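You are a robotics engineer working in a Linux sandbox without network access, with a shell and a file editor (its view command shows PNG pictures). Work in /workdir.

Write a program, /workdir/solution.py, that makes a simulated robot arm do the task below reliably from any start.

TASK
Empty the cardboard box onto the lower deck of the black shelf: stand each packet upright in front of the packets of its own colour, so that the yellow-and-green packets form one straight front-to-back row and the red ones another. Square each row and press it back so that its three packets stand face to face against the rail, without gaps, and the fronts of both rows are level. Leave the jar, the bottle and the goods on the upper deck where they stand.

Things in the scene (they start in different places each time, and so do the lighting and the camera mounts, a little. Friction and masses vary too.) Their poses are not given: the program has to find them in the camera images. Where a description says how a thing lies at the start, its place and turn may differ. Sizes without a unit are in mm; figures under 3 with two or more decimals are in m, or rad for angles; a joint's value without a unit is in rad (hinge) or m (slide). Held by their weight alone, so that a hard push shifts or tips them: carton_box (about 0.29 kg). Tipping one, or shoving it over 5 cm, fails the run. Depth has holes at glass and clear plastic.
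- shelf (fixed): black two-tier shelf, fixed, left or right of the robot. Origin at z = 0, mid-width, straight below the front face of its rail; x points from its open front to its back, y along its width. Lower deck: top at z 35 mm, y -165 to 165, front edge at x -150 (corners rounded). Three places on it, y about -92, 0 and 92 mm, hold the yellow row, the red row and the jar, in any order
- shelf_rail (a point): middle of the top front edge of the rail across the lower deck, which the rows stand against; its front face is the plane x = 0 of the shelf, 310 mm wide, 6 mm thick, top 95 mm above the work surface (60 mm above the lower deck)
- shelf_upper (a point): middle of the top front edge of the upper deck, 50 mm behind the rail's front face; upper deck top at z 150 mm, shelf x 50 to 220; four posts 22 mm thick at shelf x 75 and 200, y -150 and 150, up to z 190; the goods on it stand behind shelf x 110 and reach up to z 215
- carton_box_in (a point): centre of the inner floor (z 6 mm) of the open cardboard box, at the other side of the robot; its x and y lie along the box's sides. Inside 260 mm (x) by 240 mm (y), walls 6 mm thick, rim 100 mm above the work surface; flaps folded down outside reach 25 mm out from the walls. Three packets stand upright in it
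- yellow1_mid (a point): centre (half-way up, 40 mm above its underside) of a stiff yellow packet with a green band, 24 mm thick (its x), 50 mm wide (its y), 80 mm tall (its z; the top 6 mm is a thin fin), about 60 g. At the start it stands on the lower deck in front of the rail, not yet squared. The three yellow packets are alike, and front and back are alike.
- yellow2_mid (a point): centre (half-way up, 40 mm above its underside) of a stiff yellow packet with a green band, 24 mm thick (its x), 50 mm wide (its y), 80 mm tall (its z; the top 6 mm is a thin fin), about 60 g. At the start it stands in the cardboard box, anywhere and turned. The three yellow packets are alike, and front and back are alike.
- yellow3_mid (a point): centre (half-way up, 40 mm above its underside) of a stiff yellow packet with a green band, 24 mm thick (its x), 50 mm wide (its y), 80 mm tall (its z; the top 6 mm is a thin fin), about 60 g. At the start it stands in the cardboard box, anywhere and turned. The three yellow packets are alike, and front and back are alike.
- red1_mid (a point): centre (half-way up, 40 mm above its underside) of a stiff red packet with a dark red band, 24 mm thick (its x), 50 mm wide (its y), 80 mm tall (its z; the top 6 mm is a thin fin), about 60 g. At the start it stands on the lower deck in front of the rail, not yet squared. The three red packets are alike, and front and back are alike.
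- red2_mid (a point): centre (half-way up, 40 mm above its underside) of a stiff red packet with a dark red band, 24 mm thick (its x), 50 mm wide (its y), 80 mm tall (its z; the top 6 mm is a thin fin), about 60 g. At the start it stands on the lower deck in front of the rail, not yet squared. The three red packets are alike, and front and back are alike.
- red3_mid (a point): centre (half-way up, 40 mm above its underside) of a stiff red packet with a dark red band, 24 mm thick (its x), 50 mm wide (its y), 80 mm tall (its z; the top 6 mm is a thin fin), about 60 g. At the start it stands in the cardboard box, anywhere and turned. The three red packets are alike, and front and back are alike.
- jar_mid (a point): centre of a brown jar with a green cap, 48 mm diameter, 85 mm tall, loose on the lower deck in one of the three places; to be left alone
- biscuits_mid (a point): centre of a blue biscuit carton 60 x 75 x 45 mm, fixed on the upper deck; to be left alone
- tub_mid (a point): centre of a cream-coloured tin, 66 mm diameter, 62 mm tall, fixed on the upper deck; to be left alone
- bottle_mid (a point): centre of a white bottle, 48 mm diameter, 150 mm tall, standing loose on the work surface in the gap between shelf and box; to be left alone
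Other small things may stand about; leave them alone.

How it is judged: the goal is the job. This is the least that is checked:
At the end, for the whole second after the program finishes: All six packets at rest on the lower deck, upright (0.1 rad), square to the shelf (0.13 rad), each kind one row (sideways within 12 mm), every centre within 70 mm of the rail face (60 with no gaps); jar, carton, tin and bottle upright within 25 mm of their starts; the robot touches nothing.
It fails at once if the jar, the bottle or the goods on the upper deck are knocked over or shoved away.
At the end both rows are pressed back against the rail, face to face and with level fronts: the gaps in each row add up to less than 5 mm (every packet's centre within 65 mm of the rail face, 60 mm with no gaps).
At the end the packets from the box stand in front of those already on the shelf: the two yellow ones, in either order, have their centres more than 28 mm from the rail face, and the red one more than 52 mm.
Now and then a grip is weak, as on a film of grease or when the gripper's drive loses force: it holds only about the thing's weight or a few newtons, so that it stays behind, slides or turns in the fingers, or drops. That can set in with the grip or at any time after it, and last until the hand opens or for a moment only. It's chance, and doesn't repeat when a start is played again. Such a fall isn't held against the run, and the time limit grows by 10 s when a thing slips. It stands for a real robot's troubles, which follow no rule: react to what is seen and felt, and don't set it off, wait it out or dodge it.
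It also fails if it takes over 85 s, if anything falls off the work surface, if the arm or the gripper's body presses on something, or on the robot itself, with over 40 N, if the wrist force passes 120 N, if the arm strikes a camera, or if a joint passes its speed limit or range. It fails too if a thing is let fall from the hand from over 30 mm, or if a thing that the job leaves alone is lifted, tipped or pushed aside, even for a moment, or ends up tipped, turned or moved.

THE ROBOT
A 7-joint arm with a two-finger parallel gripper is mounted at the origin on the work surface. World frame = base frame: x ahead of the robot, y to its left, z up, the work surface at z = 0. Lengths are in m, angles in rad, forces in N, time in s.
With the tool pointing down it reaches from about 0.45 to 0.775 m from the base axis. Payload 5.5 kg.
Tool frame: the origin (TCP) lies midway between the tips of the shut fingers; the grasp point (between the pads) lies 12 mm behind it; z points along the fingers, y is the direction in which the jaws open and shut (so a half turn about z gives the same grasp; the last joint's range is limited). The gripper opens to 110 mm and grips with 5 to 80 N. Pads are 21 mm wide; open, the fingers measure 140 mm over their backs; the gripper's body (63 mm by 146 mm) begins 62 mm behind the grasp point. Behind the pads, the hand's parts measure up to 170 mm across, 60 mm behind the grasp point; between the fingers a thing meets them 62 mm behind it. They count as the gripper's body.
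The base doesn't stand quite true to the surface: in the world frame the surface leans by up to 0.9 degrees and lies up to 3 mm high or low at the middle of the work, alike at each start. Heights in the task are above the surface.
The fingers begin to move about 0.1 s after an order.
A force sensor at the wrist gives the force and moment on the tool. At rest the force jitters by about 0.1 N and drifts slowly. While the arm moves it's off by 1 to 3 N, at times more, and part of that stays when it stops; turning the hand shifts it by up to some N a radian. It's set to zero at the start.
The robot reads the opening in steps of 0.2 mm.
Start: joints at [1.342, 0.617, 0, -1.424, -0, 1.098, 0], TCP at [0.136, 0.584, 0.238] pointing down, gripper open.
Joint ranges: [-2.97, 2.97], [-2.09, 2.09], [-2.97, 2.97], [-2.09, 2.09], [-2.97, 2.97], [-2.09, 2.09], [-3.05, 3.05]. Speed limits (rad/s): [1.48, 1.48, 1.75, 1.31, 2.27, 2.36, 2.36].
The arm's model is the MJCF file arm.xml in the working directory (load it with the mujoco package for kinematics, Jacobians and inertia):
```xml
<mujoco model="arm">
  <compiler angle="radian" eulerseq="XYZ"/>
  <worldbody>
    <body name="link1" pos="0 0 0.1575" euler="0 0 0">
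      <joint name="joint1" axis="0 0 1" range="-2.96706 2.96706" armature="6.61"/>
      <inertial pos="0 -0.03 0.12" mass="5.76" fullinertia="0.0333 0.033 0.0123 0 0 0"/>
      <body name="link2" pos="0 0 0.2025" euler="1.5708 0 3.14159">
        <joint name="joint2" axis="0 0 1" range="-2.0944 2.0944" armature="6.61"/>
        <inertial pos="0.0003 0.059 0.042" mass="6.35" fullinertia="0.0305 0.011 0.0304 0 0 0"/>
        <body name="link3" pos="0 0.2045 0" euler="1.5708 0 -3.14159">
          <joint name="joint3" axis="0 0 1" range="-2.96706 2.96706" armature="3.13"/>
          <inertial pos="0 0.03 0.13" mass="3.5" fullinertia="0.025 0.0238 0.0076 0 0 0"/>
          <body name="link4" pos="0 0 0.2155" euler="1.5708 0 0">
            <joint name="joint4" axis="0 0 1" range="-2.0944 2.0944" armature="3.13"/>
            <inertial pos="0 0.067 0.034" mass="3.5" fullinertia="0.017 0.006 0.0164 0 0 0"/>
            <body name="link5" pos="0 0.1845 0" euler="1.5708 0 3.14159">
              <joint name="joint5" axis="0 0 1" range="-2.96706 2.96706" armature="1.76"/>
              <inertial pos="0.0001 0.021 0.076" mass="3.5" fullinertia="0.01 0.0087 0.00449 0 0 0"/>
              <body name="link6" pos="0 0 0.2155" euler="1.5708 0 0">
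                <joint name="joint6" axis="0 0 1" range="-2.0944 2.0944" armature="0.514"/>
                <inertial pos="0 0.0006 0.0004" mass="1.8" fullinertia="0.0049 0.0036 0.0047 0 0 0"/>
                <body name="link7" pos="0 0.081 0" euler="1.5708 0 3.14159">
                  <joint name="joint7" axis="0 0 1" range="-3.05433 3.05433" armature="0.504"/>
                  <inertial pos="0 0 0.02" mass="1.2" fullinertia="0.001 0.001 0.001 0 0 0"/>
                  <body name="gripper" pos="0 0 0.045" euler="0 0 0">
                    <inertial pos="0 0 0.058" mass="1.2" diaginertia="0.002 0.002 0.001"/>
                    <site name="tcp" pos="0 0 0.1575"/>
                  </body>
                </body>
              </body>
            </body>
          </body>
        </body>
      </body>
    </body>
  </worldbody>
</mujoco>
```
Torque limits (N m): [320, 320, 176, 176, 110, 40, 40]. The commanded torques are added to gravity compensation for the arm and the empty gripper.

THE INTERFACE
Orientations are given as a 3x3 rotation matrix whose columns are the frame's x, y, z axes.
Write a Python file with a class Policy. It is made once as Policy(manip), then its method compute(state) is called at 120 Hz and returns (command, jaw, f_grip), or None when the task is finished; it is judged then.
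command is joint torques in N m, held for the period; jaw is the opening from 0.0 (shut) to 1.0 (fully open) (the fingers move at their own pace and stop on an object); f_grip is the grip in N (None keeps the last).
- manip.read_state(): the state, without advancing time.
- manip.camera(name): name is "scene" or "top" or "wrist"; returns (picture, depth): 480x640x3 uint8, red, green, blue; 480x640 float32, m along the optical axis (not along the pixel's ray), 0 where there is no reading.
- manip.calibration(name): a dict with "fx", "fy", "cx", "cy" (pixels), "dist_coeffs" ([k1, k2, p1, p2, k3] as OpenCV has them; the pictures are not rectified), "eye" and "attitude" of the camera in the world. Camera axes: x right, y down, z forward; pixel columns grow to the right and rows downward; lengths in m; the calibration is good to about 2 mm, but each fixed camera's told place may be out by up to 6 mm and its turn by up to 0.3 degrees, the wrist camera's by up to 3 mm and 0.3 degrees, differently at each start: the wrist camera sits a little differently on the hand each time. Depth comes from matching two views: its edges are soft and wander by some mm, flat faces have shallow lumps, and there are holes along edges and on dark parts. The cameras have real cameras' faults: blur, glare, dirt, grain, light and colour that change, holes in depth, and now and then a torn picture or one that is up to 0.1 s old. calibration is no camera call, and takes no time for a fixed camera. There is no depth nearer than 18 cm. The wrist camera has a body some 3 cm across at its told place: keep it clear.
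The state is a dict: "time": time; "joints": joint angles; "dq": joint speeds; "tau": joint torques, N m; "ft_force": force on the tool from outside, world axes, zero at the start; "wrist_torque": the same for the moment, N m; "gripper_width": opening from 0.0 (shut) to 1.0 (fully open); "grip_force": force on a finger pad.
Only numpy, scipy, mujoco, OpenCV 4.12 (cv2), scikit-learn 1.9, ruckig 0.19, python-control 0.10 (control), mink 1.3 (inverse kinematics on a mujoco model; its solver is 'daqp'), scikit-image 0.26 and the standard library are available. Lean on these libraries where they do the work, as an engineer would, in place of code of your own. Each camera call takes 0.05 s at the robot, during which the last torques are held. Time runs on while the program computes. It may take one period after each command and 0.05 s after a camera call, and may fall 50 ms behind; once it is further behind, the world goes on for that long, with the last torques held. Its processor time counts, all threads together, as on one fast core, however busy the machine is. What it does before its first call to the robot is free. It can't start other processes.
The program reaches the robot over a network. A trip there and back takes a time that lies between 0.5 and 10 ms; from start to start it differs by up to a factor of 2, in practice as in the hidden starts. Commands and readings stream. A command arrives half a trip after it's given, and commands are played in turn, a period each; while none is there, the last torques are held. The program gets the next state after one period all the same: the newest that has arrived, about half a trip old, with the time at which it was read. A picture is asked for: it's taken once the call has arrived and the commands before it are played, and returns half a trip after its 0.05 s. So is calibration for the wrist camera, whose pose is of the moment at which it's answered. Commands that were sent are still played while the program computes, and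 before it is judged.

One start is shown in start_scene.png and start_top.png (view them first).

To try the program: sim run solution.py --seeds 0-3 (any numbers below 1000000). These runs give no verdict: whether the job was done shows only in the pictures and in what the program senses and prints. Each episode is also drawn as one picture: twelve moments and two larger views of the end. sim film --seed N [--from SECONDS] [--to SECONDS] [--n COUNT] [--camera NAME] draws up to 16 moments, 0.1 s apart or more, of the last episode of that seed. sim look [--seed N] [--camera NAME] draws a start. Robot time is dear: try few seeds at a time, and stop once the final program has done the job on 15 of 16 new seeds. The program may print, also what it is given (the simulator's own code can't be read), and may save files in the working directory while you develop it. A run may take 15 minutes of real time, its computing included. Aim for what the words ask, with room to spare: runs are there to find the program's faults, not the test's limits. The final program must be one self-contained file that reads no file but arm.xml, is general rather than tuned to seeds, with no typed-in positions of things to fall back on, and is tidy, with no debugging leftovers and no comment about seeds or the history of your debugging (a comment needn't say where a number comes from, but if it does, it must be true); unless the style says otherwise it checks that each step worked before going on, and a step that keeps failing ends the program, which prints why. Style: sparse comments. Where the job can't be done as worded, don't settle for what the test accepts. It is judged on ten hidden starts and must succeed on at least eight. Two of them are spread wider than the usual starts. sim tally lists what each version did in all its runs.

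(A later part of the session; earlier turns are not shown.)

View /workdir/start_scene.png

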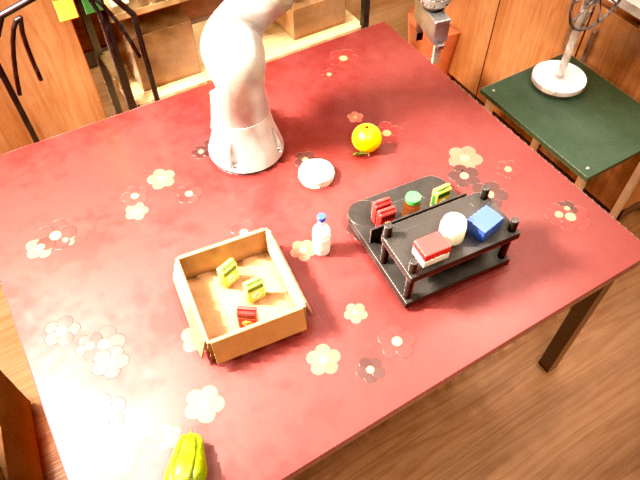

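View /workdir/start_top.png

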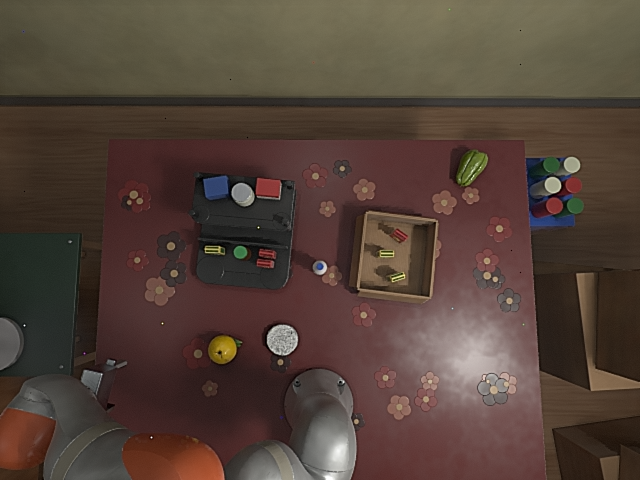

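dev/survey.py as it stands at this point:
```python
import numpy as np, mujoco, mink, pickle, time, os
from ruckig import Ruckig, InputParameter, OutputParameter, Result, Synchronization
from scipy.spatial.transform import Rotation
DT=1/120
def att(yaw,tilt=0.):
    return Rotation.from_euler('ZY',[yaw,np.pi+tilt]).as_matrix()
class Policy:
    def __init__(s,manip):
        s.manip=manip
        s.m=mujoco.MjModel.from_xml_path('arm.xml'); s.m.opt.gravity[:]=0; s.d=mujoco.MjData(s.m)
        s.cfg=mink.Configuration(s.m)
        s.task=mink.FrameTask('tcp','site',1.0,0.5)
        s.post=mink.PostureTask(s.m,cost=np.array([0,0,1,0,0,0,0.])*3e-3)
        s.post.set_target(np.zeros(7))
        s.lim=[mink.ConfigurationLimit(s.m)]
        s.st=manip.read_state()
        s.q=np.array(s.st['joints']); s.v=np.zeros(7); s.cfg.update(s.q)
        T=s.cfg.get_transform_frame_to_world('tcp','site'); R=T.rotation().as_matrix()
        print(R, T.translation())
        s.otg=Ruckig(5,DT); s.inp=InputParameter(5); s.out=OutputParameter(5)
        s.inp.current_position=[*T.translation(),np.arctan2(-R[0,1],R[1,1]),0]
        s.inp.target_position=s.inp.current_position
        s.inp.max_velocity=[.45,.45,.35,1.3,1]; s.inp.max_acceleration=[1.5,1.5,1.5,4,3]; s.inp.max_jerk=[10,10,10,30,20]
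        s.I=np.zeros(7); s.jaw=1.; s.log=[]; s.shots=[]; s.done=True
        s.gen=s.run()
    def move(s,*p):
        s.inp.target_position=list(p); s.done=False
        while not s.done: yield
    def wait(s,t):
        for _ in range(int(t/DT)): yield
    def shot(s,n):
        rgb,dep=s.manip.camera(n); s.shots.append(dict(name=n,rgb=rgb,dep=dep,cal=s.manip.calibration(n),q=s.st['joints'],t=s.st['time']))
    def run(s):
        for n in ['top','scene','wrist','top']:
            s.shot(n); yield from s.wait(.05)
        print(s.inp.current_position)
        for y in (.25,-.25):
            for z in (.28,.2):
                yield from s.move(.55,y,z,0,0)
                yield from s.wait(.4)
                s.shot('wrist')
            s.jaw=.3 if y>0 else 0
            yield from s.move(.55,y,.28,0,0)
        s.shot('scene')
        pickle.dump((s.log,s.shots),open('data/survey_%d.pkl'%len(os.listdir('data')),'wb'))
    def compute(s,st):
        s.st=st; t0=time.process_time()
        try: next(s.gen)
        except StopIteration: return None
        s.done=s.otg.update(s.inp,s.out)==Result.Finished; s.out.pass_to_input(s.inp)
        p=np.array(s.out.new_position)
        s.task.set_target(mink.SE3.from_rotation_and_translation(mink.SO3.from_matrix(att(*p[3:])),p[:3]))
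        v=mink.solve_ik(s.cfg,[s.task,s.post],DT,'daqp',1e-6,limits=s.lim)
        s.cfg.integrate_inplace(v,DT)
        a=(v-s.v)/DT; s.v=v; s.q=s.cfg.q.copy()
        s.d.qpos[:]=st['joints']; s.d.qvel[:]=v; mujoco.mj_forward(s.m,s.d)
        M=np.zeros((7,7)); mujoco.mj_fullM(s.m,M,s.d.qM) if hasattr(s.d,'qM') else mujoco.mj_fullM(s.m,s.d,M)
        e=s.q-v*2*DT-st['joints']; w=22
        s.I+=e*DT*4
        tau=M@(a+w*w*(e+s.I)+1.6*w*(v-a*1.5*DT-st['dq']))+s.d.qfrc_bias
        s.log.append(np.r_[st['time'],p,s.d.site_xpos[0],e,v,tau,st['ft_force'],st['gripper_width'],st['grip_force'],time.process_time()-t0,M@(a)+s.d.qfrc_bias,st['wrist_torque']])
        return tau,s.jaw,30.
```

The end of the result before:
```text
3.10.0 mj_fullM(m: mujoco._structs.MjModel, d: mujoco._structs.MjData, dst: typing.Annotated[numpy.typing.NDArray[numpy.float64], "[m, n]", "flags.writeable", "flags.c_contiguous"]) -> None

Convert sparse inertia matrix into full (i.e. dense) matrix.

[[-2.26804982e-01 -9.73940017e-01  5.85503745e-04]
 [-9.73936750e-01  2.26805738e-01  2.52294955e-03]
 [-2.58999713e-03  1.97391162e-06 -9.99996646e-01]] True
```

```bash
cd /workdir; sed -i "s/mujoco.mj_fullM(s.m,M,s.d.qM) if hasattr(s.d,'qM') else //" dev/survey.py; sim run dev/survey.py --seeds 0-1; ls data pics
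```

```text
seed 0: ran (9.19 s)
  peaks (forces smoothed over 0.04 s; joint_speed as a share of its limit): {'wrist_N': 4.91, 'joint_speed': 0.6}
  printed:
    [[-2.26826621e-01 -9.73935148e-01  1.07005943e-04]
     [-9.73934927e-01  2.26826641e-01  6.58387724e-04]
     [-6.65498744e-04  4.51230374e-05 -9.99999778e-01]] [0.13601273 0.58415032 0.2370283 ]
    [0.1360127306057498, 0.5841503178471161, 0.23702829675174797, 1.3419781720192625, 0.0]
seed 1: ran (9.19 s)
  peaks (forces smoothed over 0.04 s; joint_speed as a share of its limit): {'wrist_N': 4.91, 'joint_speed': 0.6}
  printed:
    [[-2.26790472e-01 -9.73943567e-01  9.63439134e-05]
     [-9.73943407e-01  2.26790490e-01  5.59388068e-04]
     [-5.66662294e-04  3.30303646e-05 -9.99999839e-01]] [0.13600853 0.58412177 0.23700867]
    [0.13600853390425593, 0.5841217702392865, 0.23700866875243448, 1.3420152909118923, 0.0]
seed 0 drawn, picture: /workdir/pics/film_2_0.png
seed 1 drawn, picture: /workdir/pics/film_2_1.png
2 run
data:
survey_0.pkl
survey_1.pkl

pics:
film_2_0.png
film_2_1.png
look_1.png
look_2.png
look_3.png
look_4.png
look_5.png
look_6.png
look_7.png
```

```bash
cd /workdir; cat > dev/show.py <<'EOF'
import pickle,numpy as np,cv2,mujoco
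np.set_printoptions(precision=4,suppress=True,linewidth=160)
m=mujoco.MjModel.from_xml_path('arm.xml');d=mujoco.MjData(m)
for k in (0,1):
    log,sh=pickle.load(open(f'data/survey_{k}.pkl','rb'))
    rows=[]
    for s in sh:
        d.qpos[:]=s['q'];mujoco.mj_forward(m,d);R=d.site_xmat[0].reshape(3,3);c=s['cal']
        if s['name']=='wrist': print(s['t'],R.T@(c['eye']-d.site_xpos[0]),(R.T@c['attitude']).ravel())
    for s in sh[:3]: print(s['name'],s['cal'])
    W=[s for s in sh if s['name']=='wrist'][1:]
    def dv(x,a,b): 
        o=cv2.applyColorMap(np.clip((x-a)/(b-a)*255,0,255).astype('u1'),cv2.COLORMAP_TURBO);o[x==0]=0;return o
    cv2.imwrite(f'w{k}.png',np.vstack([np.hstack([s['rgb'][...,::-1] for s in W]),np.hstack([dv(s['dep'],.15,.48) for s in W])]))
    cv2.imwrite(f't{k}.png',np.vstack([np.hstack([s['rgb'][...,::-1] for s in sh[:2]]),np.hstack([dv(s['dep'],np.median(s['dep'])-.3,np.median(s['dep'])+.1) for s in sh[:2]])]))
import matplotlib; matplotlib.use('Agg'); import matplotlib.pyplot as P
L=np.array(log);f,a=P.subplots(6,figsize=(14,14));t=L[:,0]
a[0].plot(t,1e3*(L[:,1:4]-L[:,6:9]));a[1].plot(t,L[:,9:16]);a[2].plot(t,L[:,23:30]-L[:,36:43]);a[3].plot(t,L[:,30:33]);a[4].plot(t,L[:,33:35]);a[5].plot(t,L[:,16:23]);print(np.median(L[:,35]));P.savefig('p.png')
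EOF
python dev/show.py
```

View /workdir/w0.png

View /workdir/t0.png

View /workdir/pics/film_2_0.png

```text
0.2 [-0.0753 -0.016  -0.1384] [ 0.0014  0.9571  0.2897 -1.      0.0012  0.0009  0.0005 -0.2897  0.9571]
2.3 [-0.0752 -0.0159 -0.1383] [ 0.0012  0.957   0.2901 -1.      0.001   0.0007  0.0004 -0.2901  0.957 ]
3.3917 [-0.0752 -0.016  -0.1382] [ 0.0013  0.957   0.2902 -1.      0.0011  0.0008  0.0004 -0.2902  0.957 ]
6.05 [-0.0752 -0.0159 -0.1383] [ 0.0012  0.957   0.2901 -1.      0.001   0.0008  0.0005 -0.2901  0.957 ]
7.1417 [-0.0752 -0.016  -0.1384] [ 0.0014  0.957   0.29   -1.      0.0012  0.0008  0.0004 -0.29    0.957 ]
top {'fx': 349.21333333333337, 'fy': 349.21333333333337, 'cx': 317.3733333333333, 'cy': 245.17999999999998, 'dist_coeffs': array([0., 0., 0., 0., 0.]), 'eye': array([0.4113, 0.0124, 1.2806]), 'attitude': array([[-0.02  , -0.9927,  0.1191],
       [-0.9998,  0.0197, -0.0044],
       [ 0.002 , -0.1192, -0.9929]])}
scene {'fx': 604.5, 'fy': 604.5, 'cx': 332.2, 'cy': 239.0, 'dist_coeffs': array([0.0327, 0.    , 0.    , 0.    , 0.    ]), 'eye': array([ 1.3771, -0.5357,  1.3569]), 'attitude': array([[ 0.5531,  0.6484, -0.523 ],
       [ 0.8331, -0.4308,  0.347 ],
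       [-0.0003, -0.6277, -0.7785]])}
wrist {'fx': 430.88, 'fy': 430.48, 'cx': 320.5, 'cy': 241.64, 'dist_coeffs': array([-0.0533,  0.0614, -0.0001,  0.0003, -0.0201]), 'eye': array([0.1686, 0.6537, 0.3753]), 'attitude': array([[ 0.9737, -0.2181, -0.0665],
       [-0.228 , -0.9318, -0.2824],
       [-0.0004,  0.2902, -0.957 ]])}
0.2 [-0.0753 -0.0161 -0.1385] [ 0.0015  0.9572  0.2894 -1.      0.0013  0.0008  0.0003 -0.2894  0.9572]
2.3 [-0.0752 -0.0159 -0.1383] [ 0.0012  0.957   0.2901 -1.      0.001   0.0008  0.0005 -0.2901  0.957 ]
3.3917 [-0.0752 -0.0159 -0.1382] [ 0.0011  0.957   0.2902 -1.      0.001   0.0007  0.0004 -0.2902  0.957 ]
6.0583 [-0.0752 -0.0159 -0.1383] [ 0.0012  0.957   0.2902 -1.      0.0011  0.0007  0.0003 -0.2902  0.957 ]
7.15 [-0.0752 -0.0159 -0.1382] [ 0.0011  0.957   0.2902 -1.      0.001   0.0007  0.0004 -0.2902  0.957 ]
top {'fx': 349.21333333333337, 'fy': 349.21333333333337, 'cx': 317.3733333333333, 'cy': 245.17999999999998, 'dist_coeffs': array([0., 0., 0., 0., 0.]), 'eye': array([0.4287, 0.0017, 1.2595]), 'attitude': array([[-0.0073, -0.9939,  0.1099],
       [-0.9999,  0.0065, -0.0079],
       [ 0.0072, -0.1099, -0.9939]])}
scene {'fx': 604.5, 'fy': 604.5, 'cx': 332.2, 'cy': 239.0, 'dist_coeffs': array([0.0327, 0.    , 0.    , 0.    , 0.    ]), 'eye': array([ 1.3746, -0.5141,  1.3952]), 'attitude': array([[ 0.5366,  0.6657, -0.5185],
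       [ 0.8438, -0.4266,  0.3256],
       [-0.0045, -0.6123, -0.7906]])}
wrist {'fx': 430.88, 'fy': 430.48, 'cx': 320.5, 'cy': 241.64, 'dist_coeffs': array([-0.0533,  0.0614, -0.0001,  0.0003, -0.0201]), 'eye': array([0.1686, 0.6538, 0.3754]), 'attitude': array([[ 0.9736, -0.2182, -0.0665],
       [-0.2281, -0.9318, -0.2822],
       [-0.0004,  0.2899, -0.957 ]])}
0.0
```

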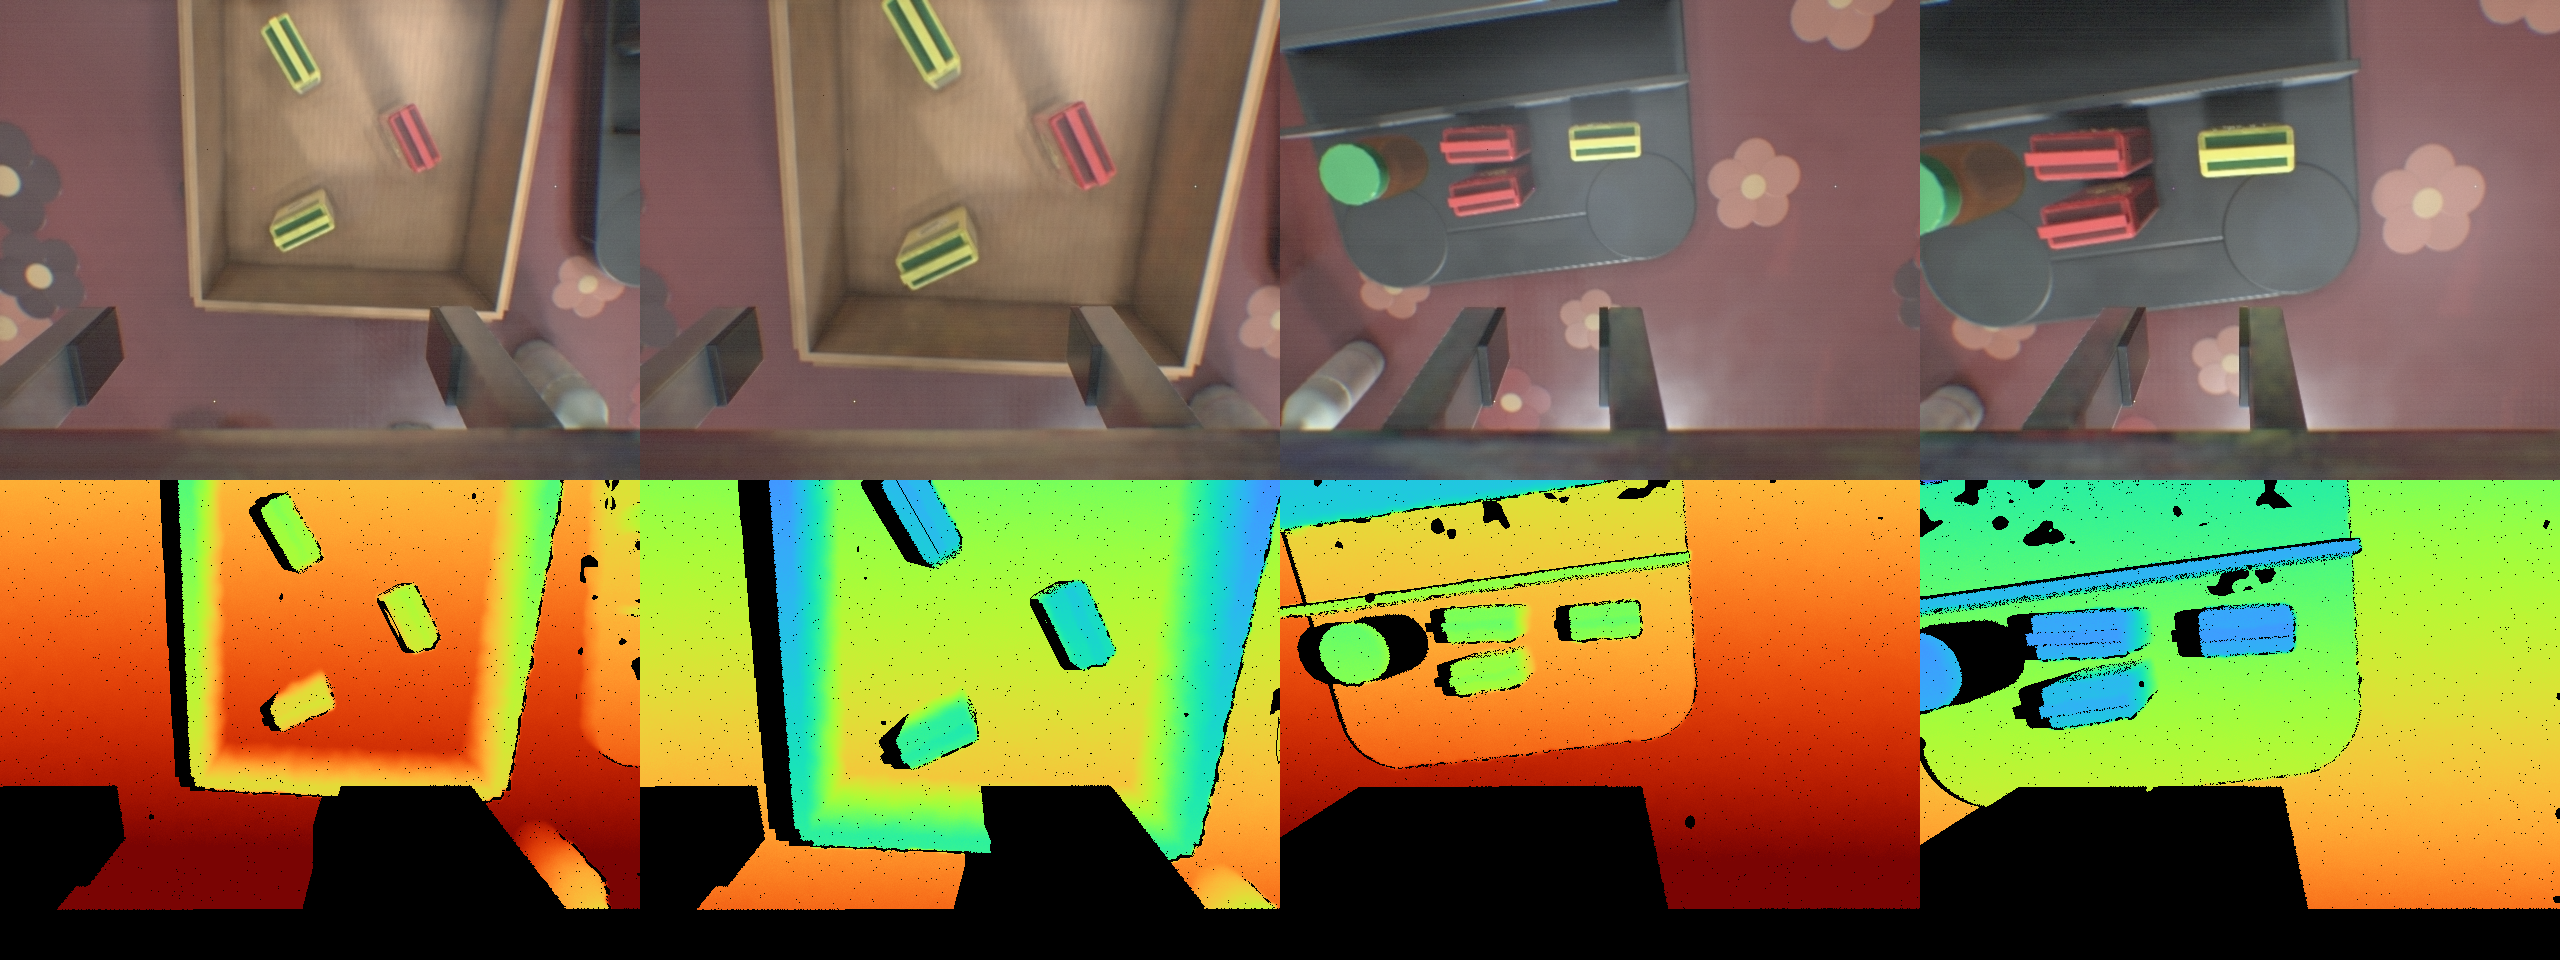

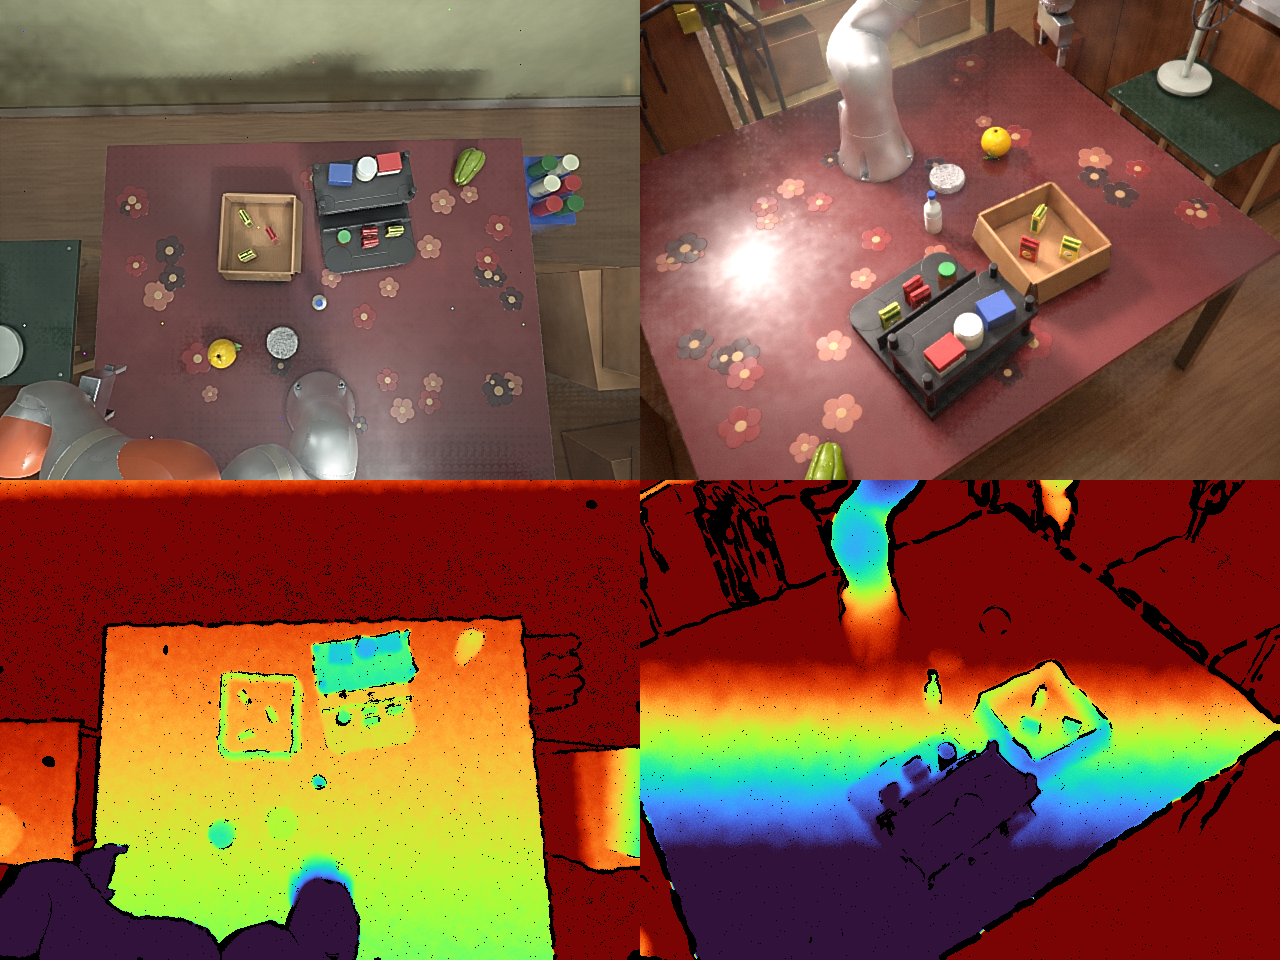

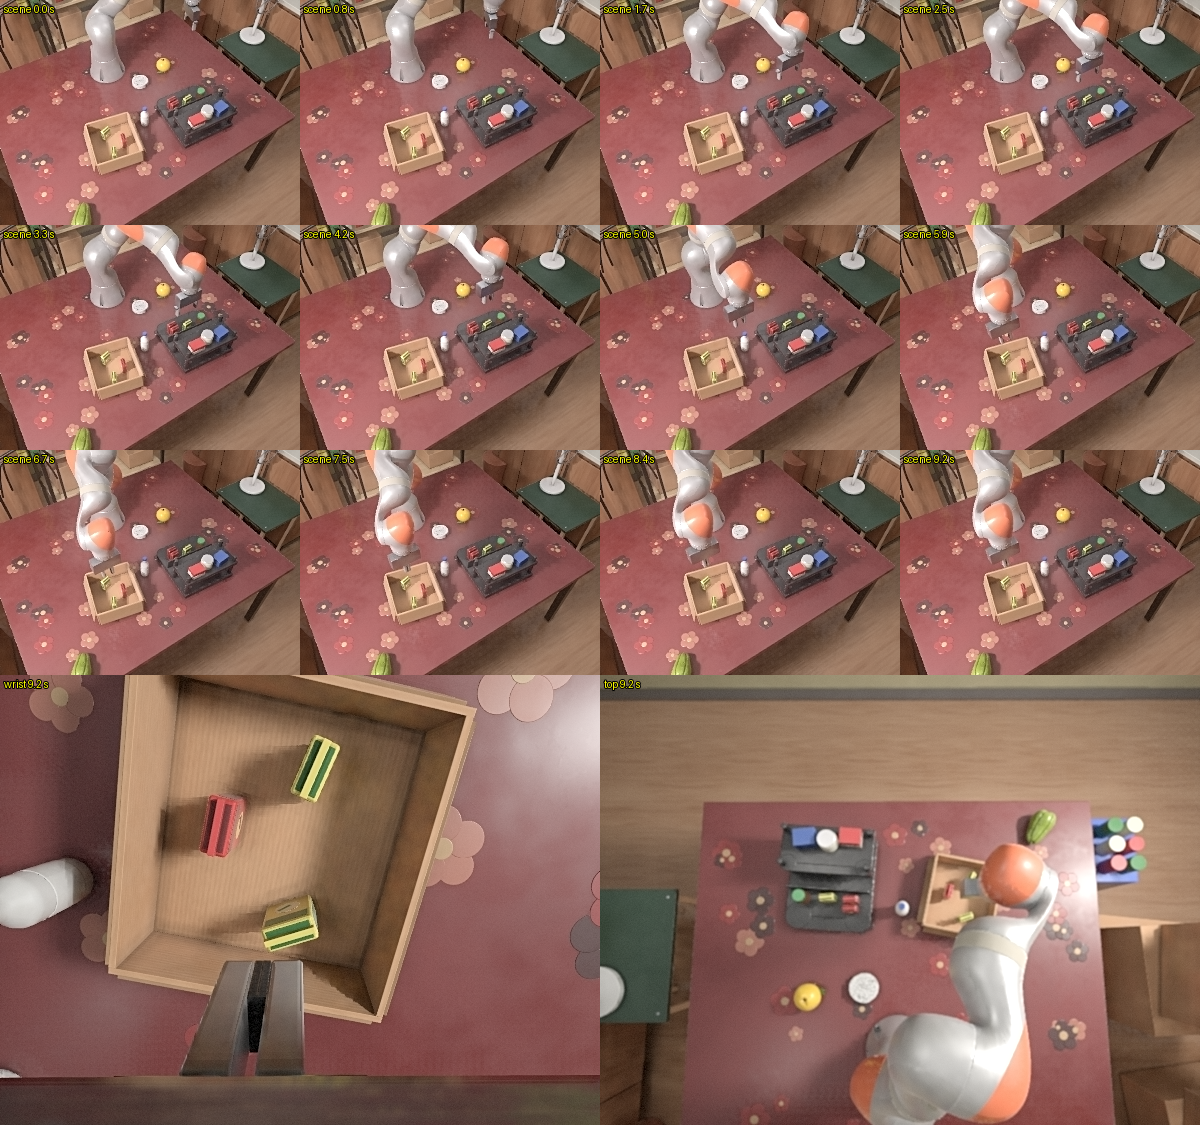

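View /workdir/p.png

View /workdir/w1.png

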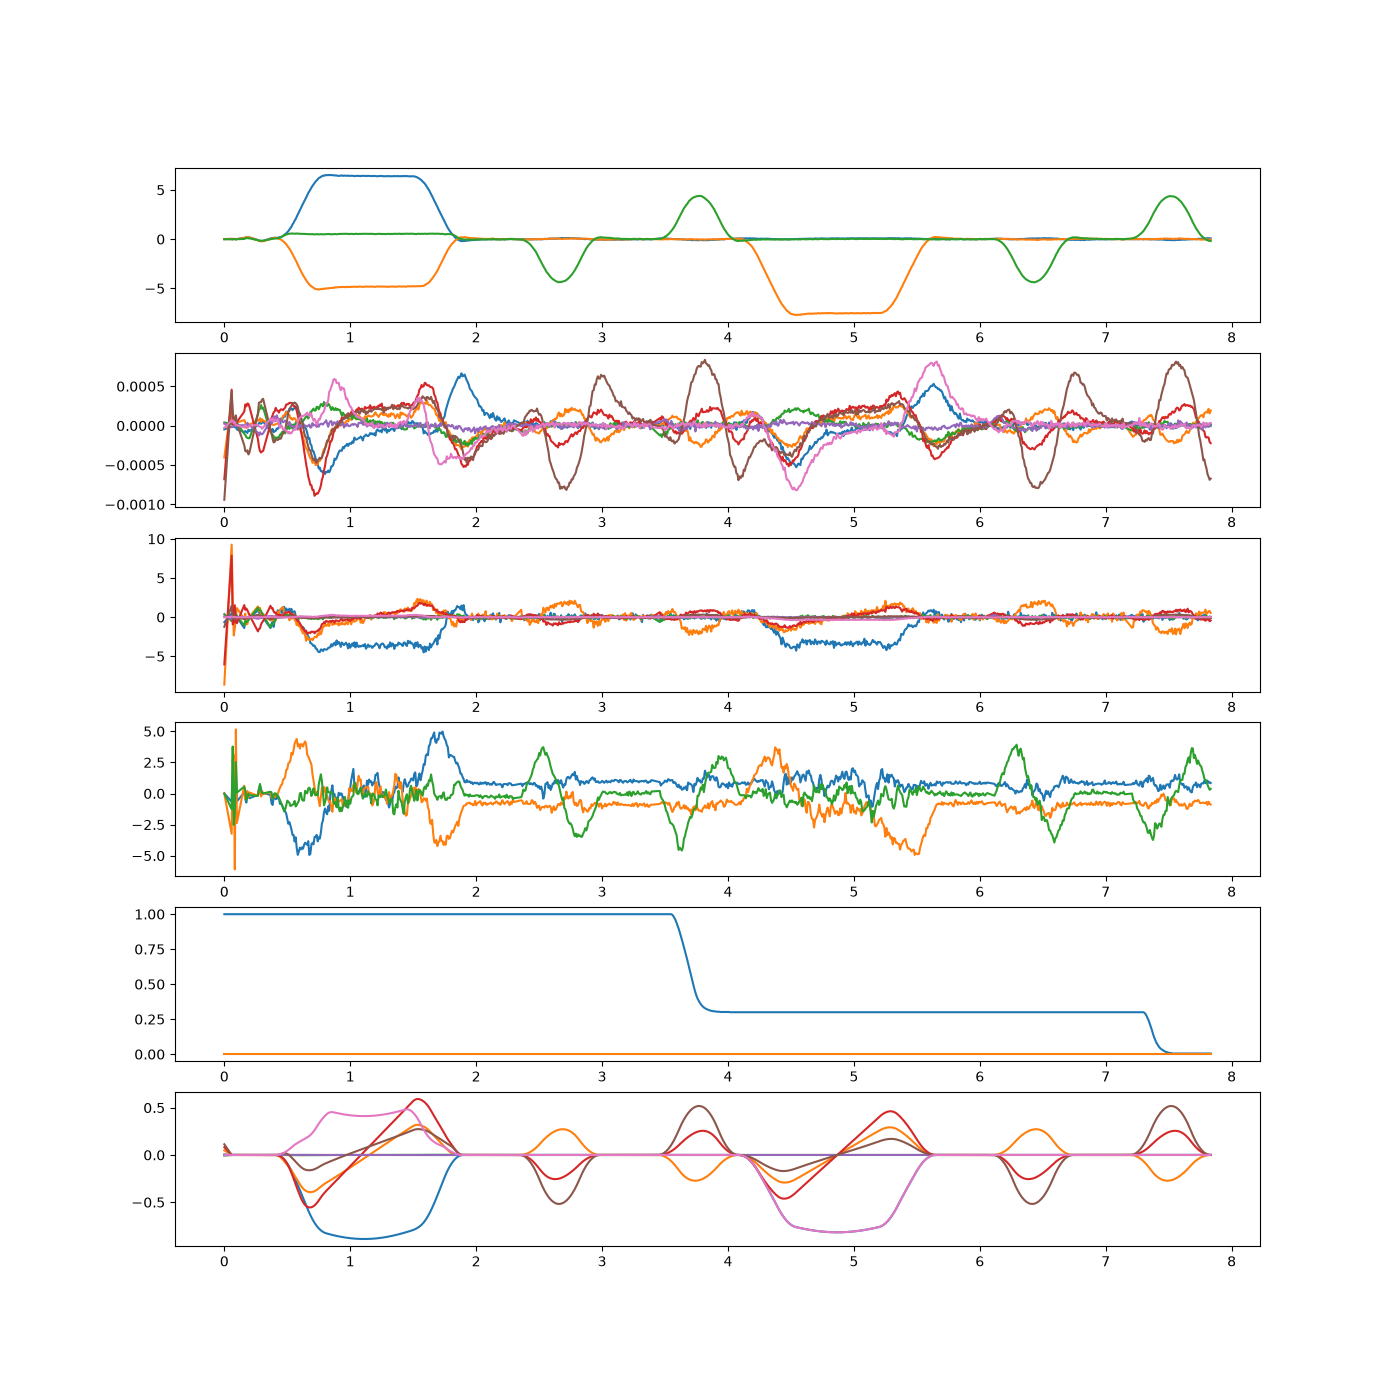

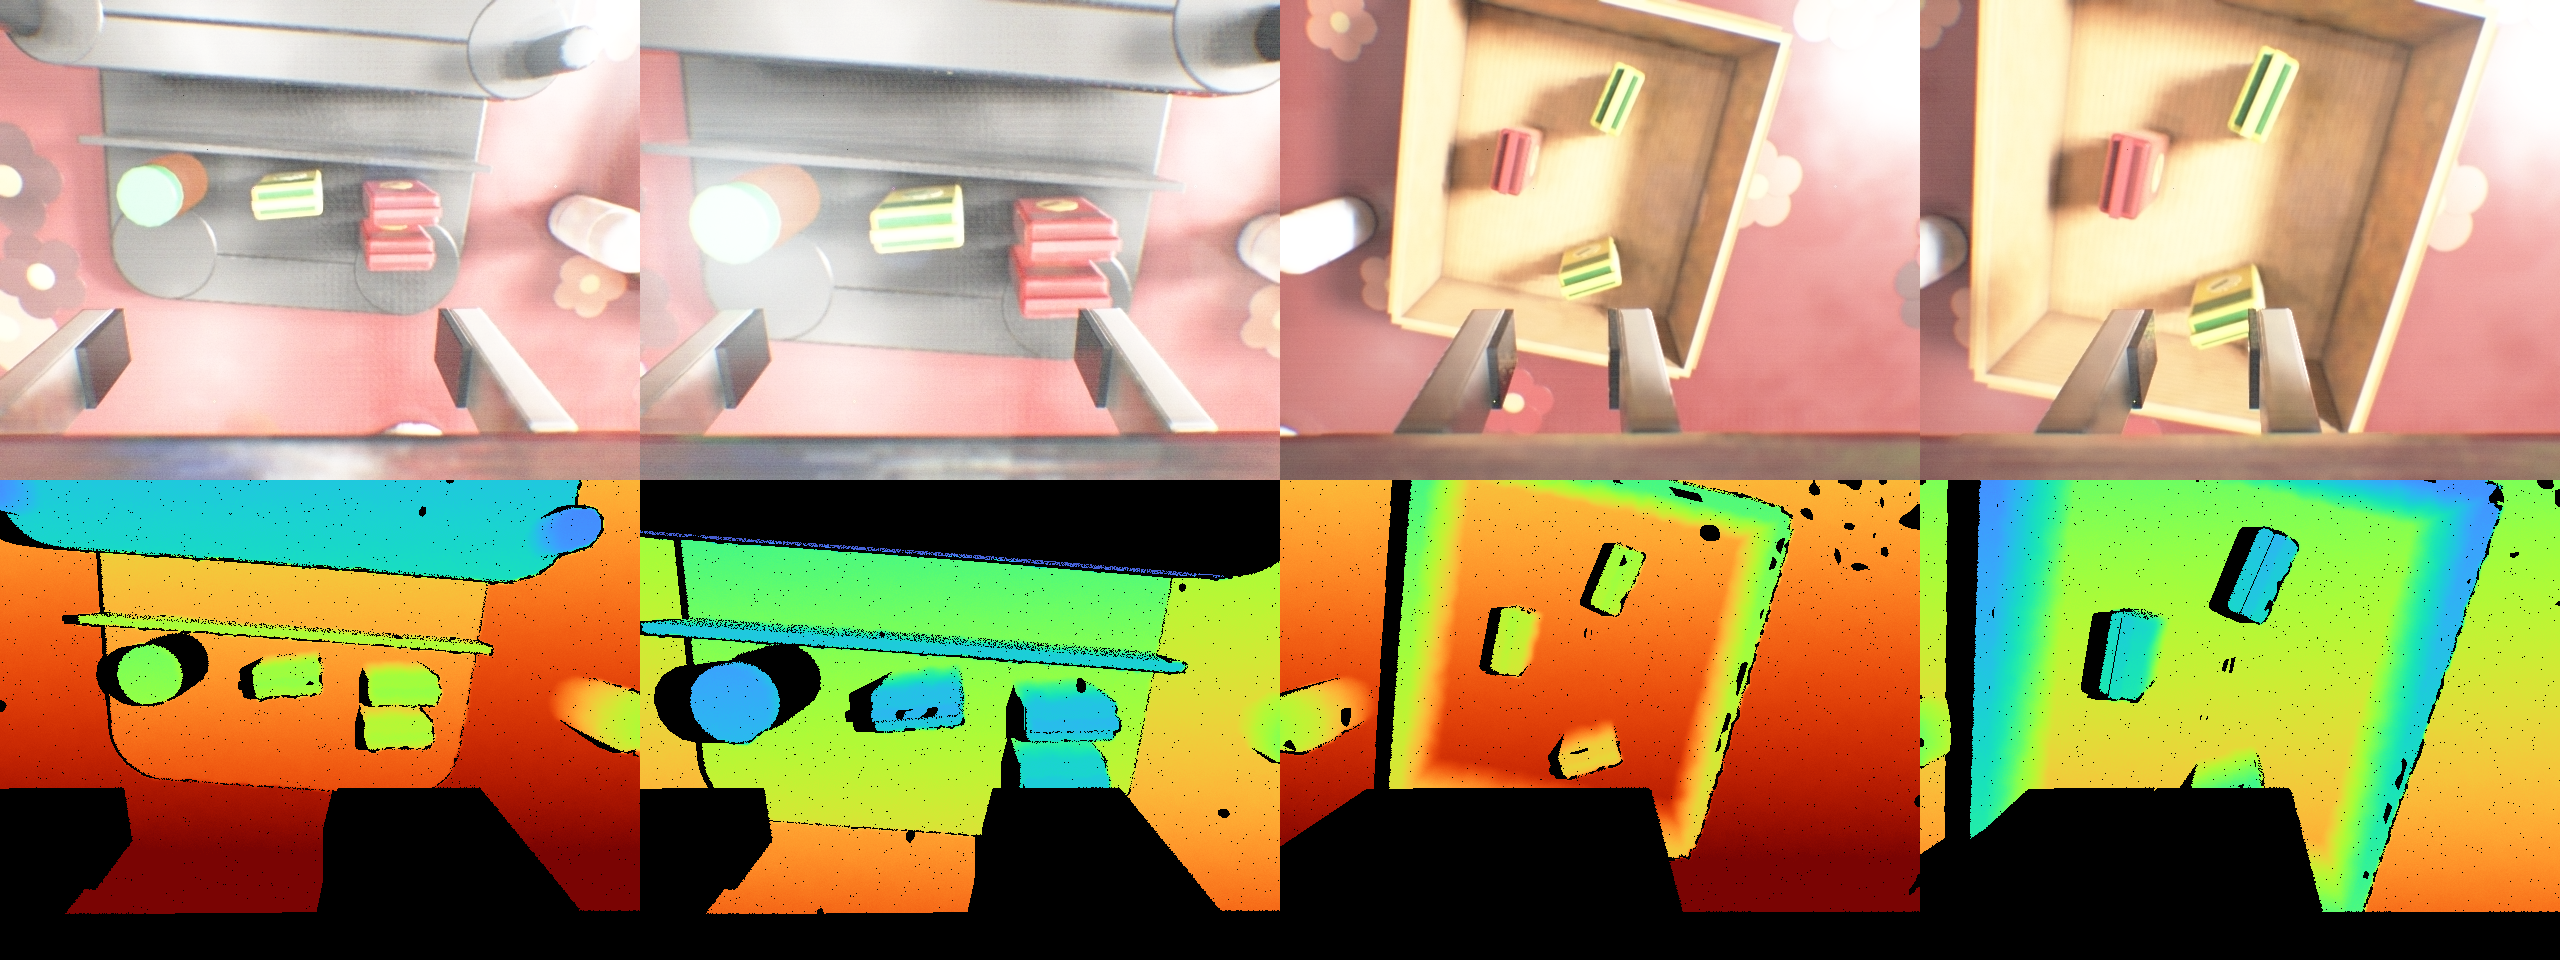

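```bash
cd /workdir; cat > dev/hm.py <<'EOF'
import pickle,numpy as np,cv2
import matplotlib; matplotlib.use('Agg'); import matplotlib.pyplot as P
np.set_printoptions(precision=4,suppress=True,linewidth=160)
def cloud(s):
    c=s['cal'];K=np.array([[c['fx'],0,c['cx']],[0,c['fy'],c['cy']],[0,0,1]])
    uv=np.mgrid[:480,:640][::-1].reshape(2,-1).T.astype('f4')
    r=cv2.undistortPoints(uv[:,None],K,np.array(c['dist_coeffs']))[:,0]
    d=s['dep'].ravel();p=np.c_[r,np.ones(len(r))]*d[:,None]@np.array(c['attitude']).T+c['eye']
    return p[d>0],s['rgb'].reshape(-1,3)[d>0]
def plane(p,z0):
    k=np.array([0,0,z0]);A=np.c_[p[:,0]-.6,p[:,1],np.ones(len(p))]
    for t in (.015,.008,.004,.003):
        m=abs(A@k-p[:,2])<t;k=np.linalg.lstsq(A[m],p[m,2],rcond=None)[0]
    return k,m.sum(),np.std((A@k-p[:,2])[m])
f,a=P.subplots(2,4,figsize=(24,13))
for k in (0,1):
    log,sh=pickle.load(open(f'data/survey_{k}.pkl','rb'))
    for s in sh: print(s['name'],plane(cloud(s)[0],0))
    W=[s for s in sh if s['name']=='wrist'][1:]
    for i,s in enumerate(W):
        p,c=cloud(s);p=p[np.argsort(p[:,2])]
        shelf=(i<2)==(k==1); z=.109 if shelf else .08
        p=p[(p[:,2]>z-.03)&(p[:,2]<z+.015)]
        a[k,i].scatter(-p[:,1],p[:,0],c=p[:,2],s=1,cmap='turbo',vmin=z-.03,vmax=z+.015);a[k,i].set_aspect(1)
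P.tight_layout();P.savefig('p.png',dpi=85)
EOF
python dev/hm.py
```

View /workdir/p.png

```text
top (array([-0.0059,  0.0002, -0.0042]), np.int64(64511), np.float64(0.001660746768116635))
scene (array([-0.0049, -0.0011, -0.0064]), np.int64(68334), np.float64(0.0016899782914794404))
wrist (array([-0.0071, -0.0052, -0.0018]), np.int64(235838), np.float64(0.0008323111538932921))
top (array([-0.0062, -0.0001, -0.0042]), np.int64(65005), np.float64(0.0016585534788552286))
wrist (array([ 0.006 , -0.0121,  0.0041]), np.int64(113123), np.float64(0.0016786191791275291))
wrist (array([ 0.0034, -0.0204,  0.0073]), np.int64(110583), np.float64(0.0014034864417059535))
wrist (array([-0.0062, -0.0034, -0.0007]), np.int64(123527), np.float64(0.0008991226345947739))
wrist (array([-0.0062, -0.0031, -0.0003]), np.int64(97765), np.float64(0.0008015800481215267))
scene (array([-0.0051, -0.0017, -0.0067]), np.int64(66065), np.float64(0.0016803425837037427))
top (array([-0.0059, -0.0039,  0.0002]), np.int64(68689), np.float64(0.0016566155955239296))
scene (array([-0.0053, -0.003 ,  0.0121]), np.int64(60664), np.float64(0.001673084325566639))
wrist (array([-0.0099, -0.0039, -0.0028]), np.int64(236519), np.float64(0.000834979574682855))
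top (array([-0.0059, -0.004 ,  0.0003]), np.int64(69202), np.float64(0.001647982542326047))
wrist (array([-0.0056, -0.0001, -0.0014]), np.int64(99439), np.float64(0.0009079781734229133))
wrist (array([-0.0062, -0.0005, -0.0014]), np.int64(64438), np.float64(0.0007915225455777567))
wrist (array([-0.0014,  0.0075,  0.0058]), np.int64(98245), np.float64(0.001586476001754581))
wrist (array([-0.0015,  0.019 ,  0.0114]), np.int64(126284), np.float64(0.001447562022258894))
scene (array([-0.0056, -0.0028,  0.0121]), np.int64(59305), np.float64(0.0016757227351792323))
```

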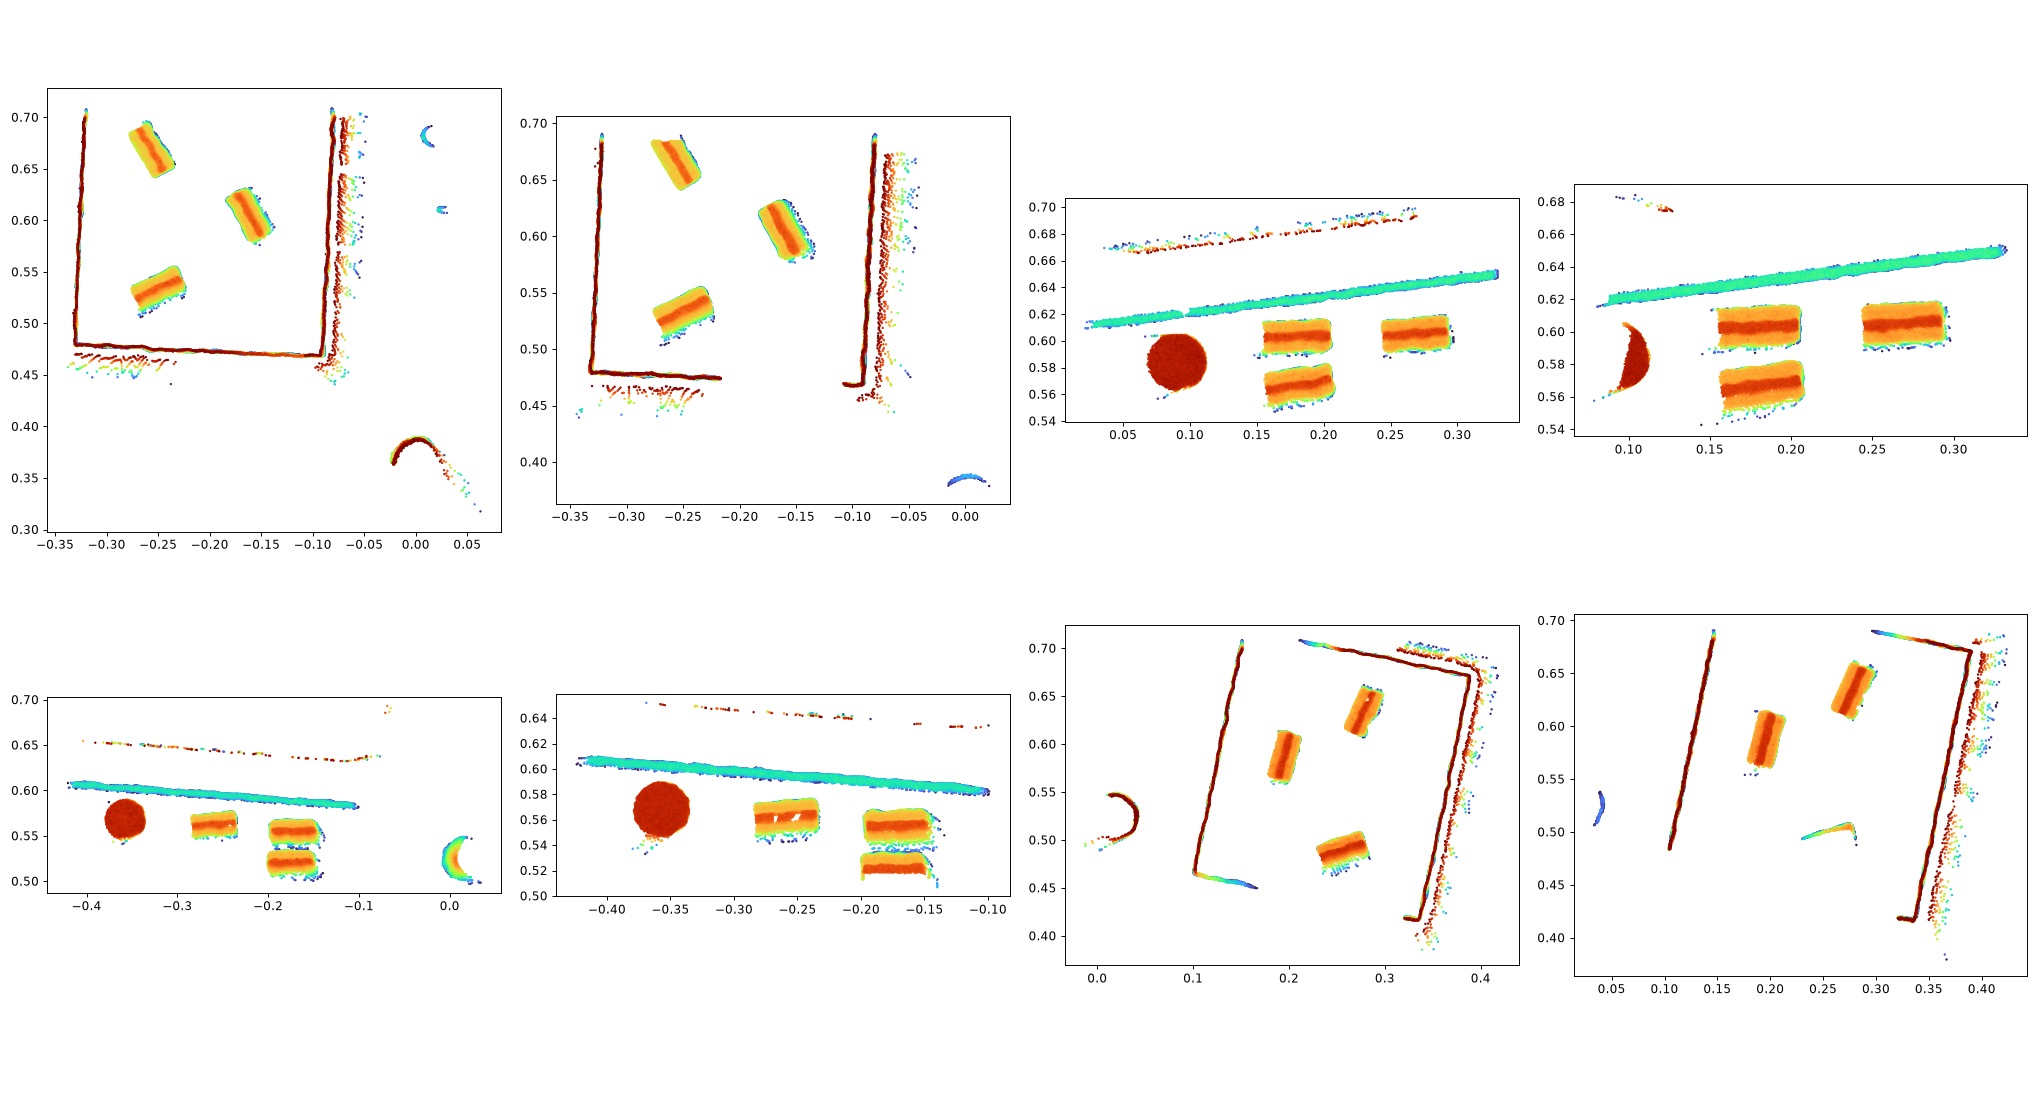

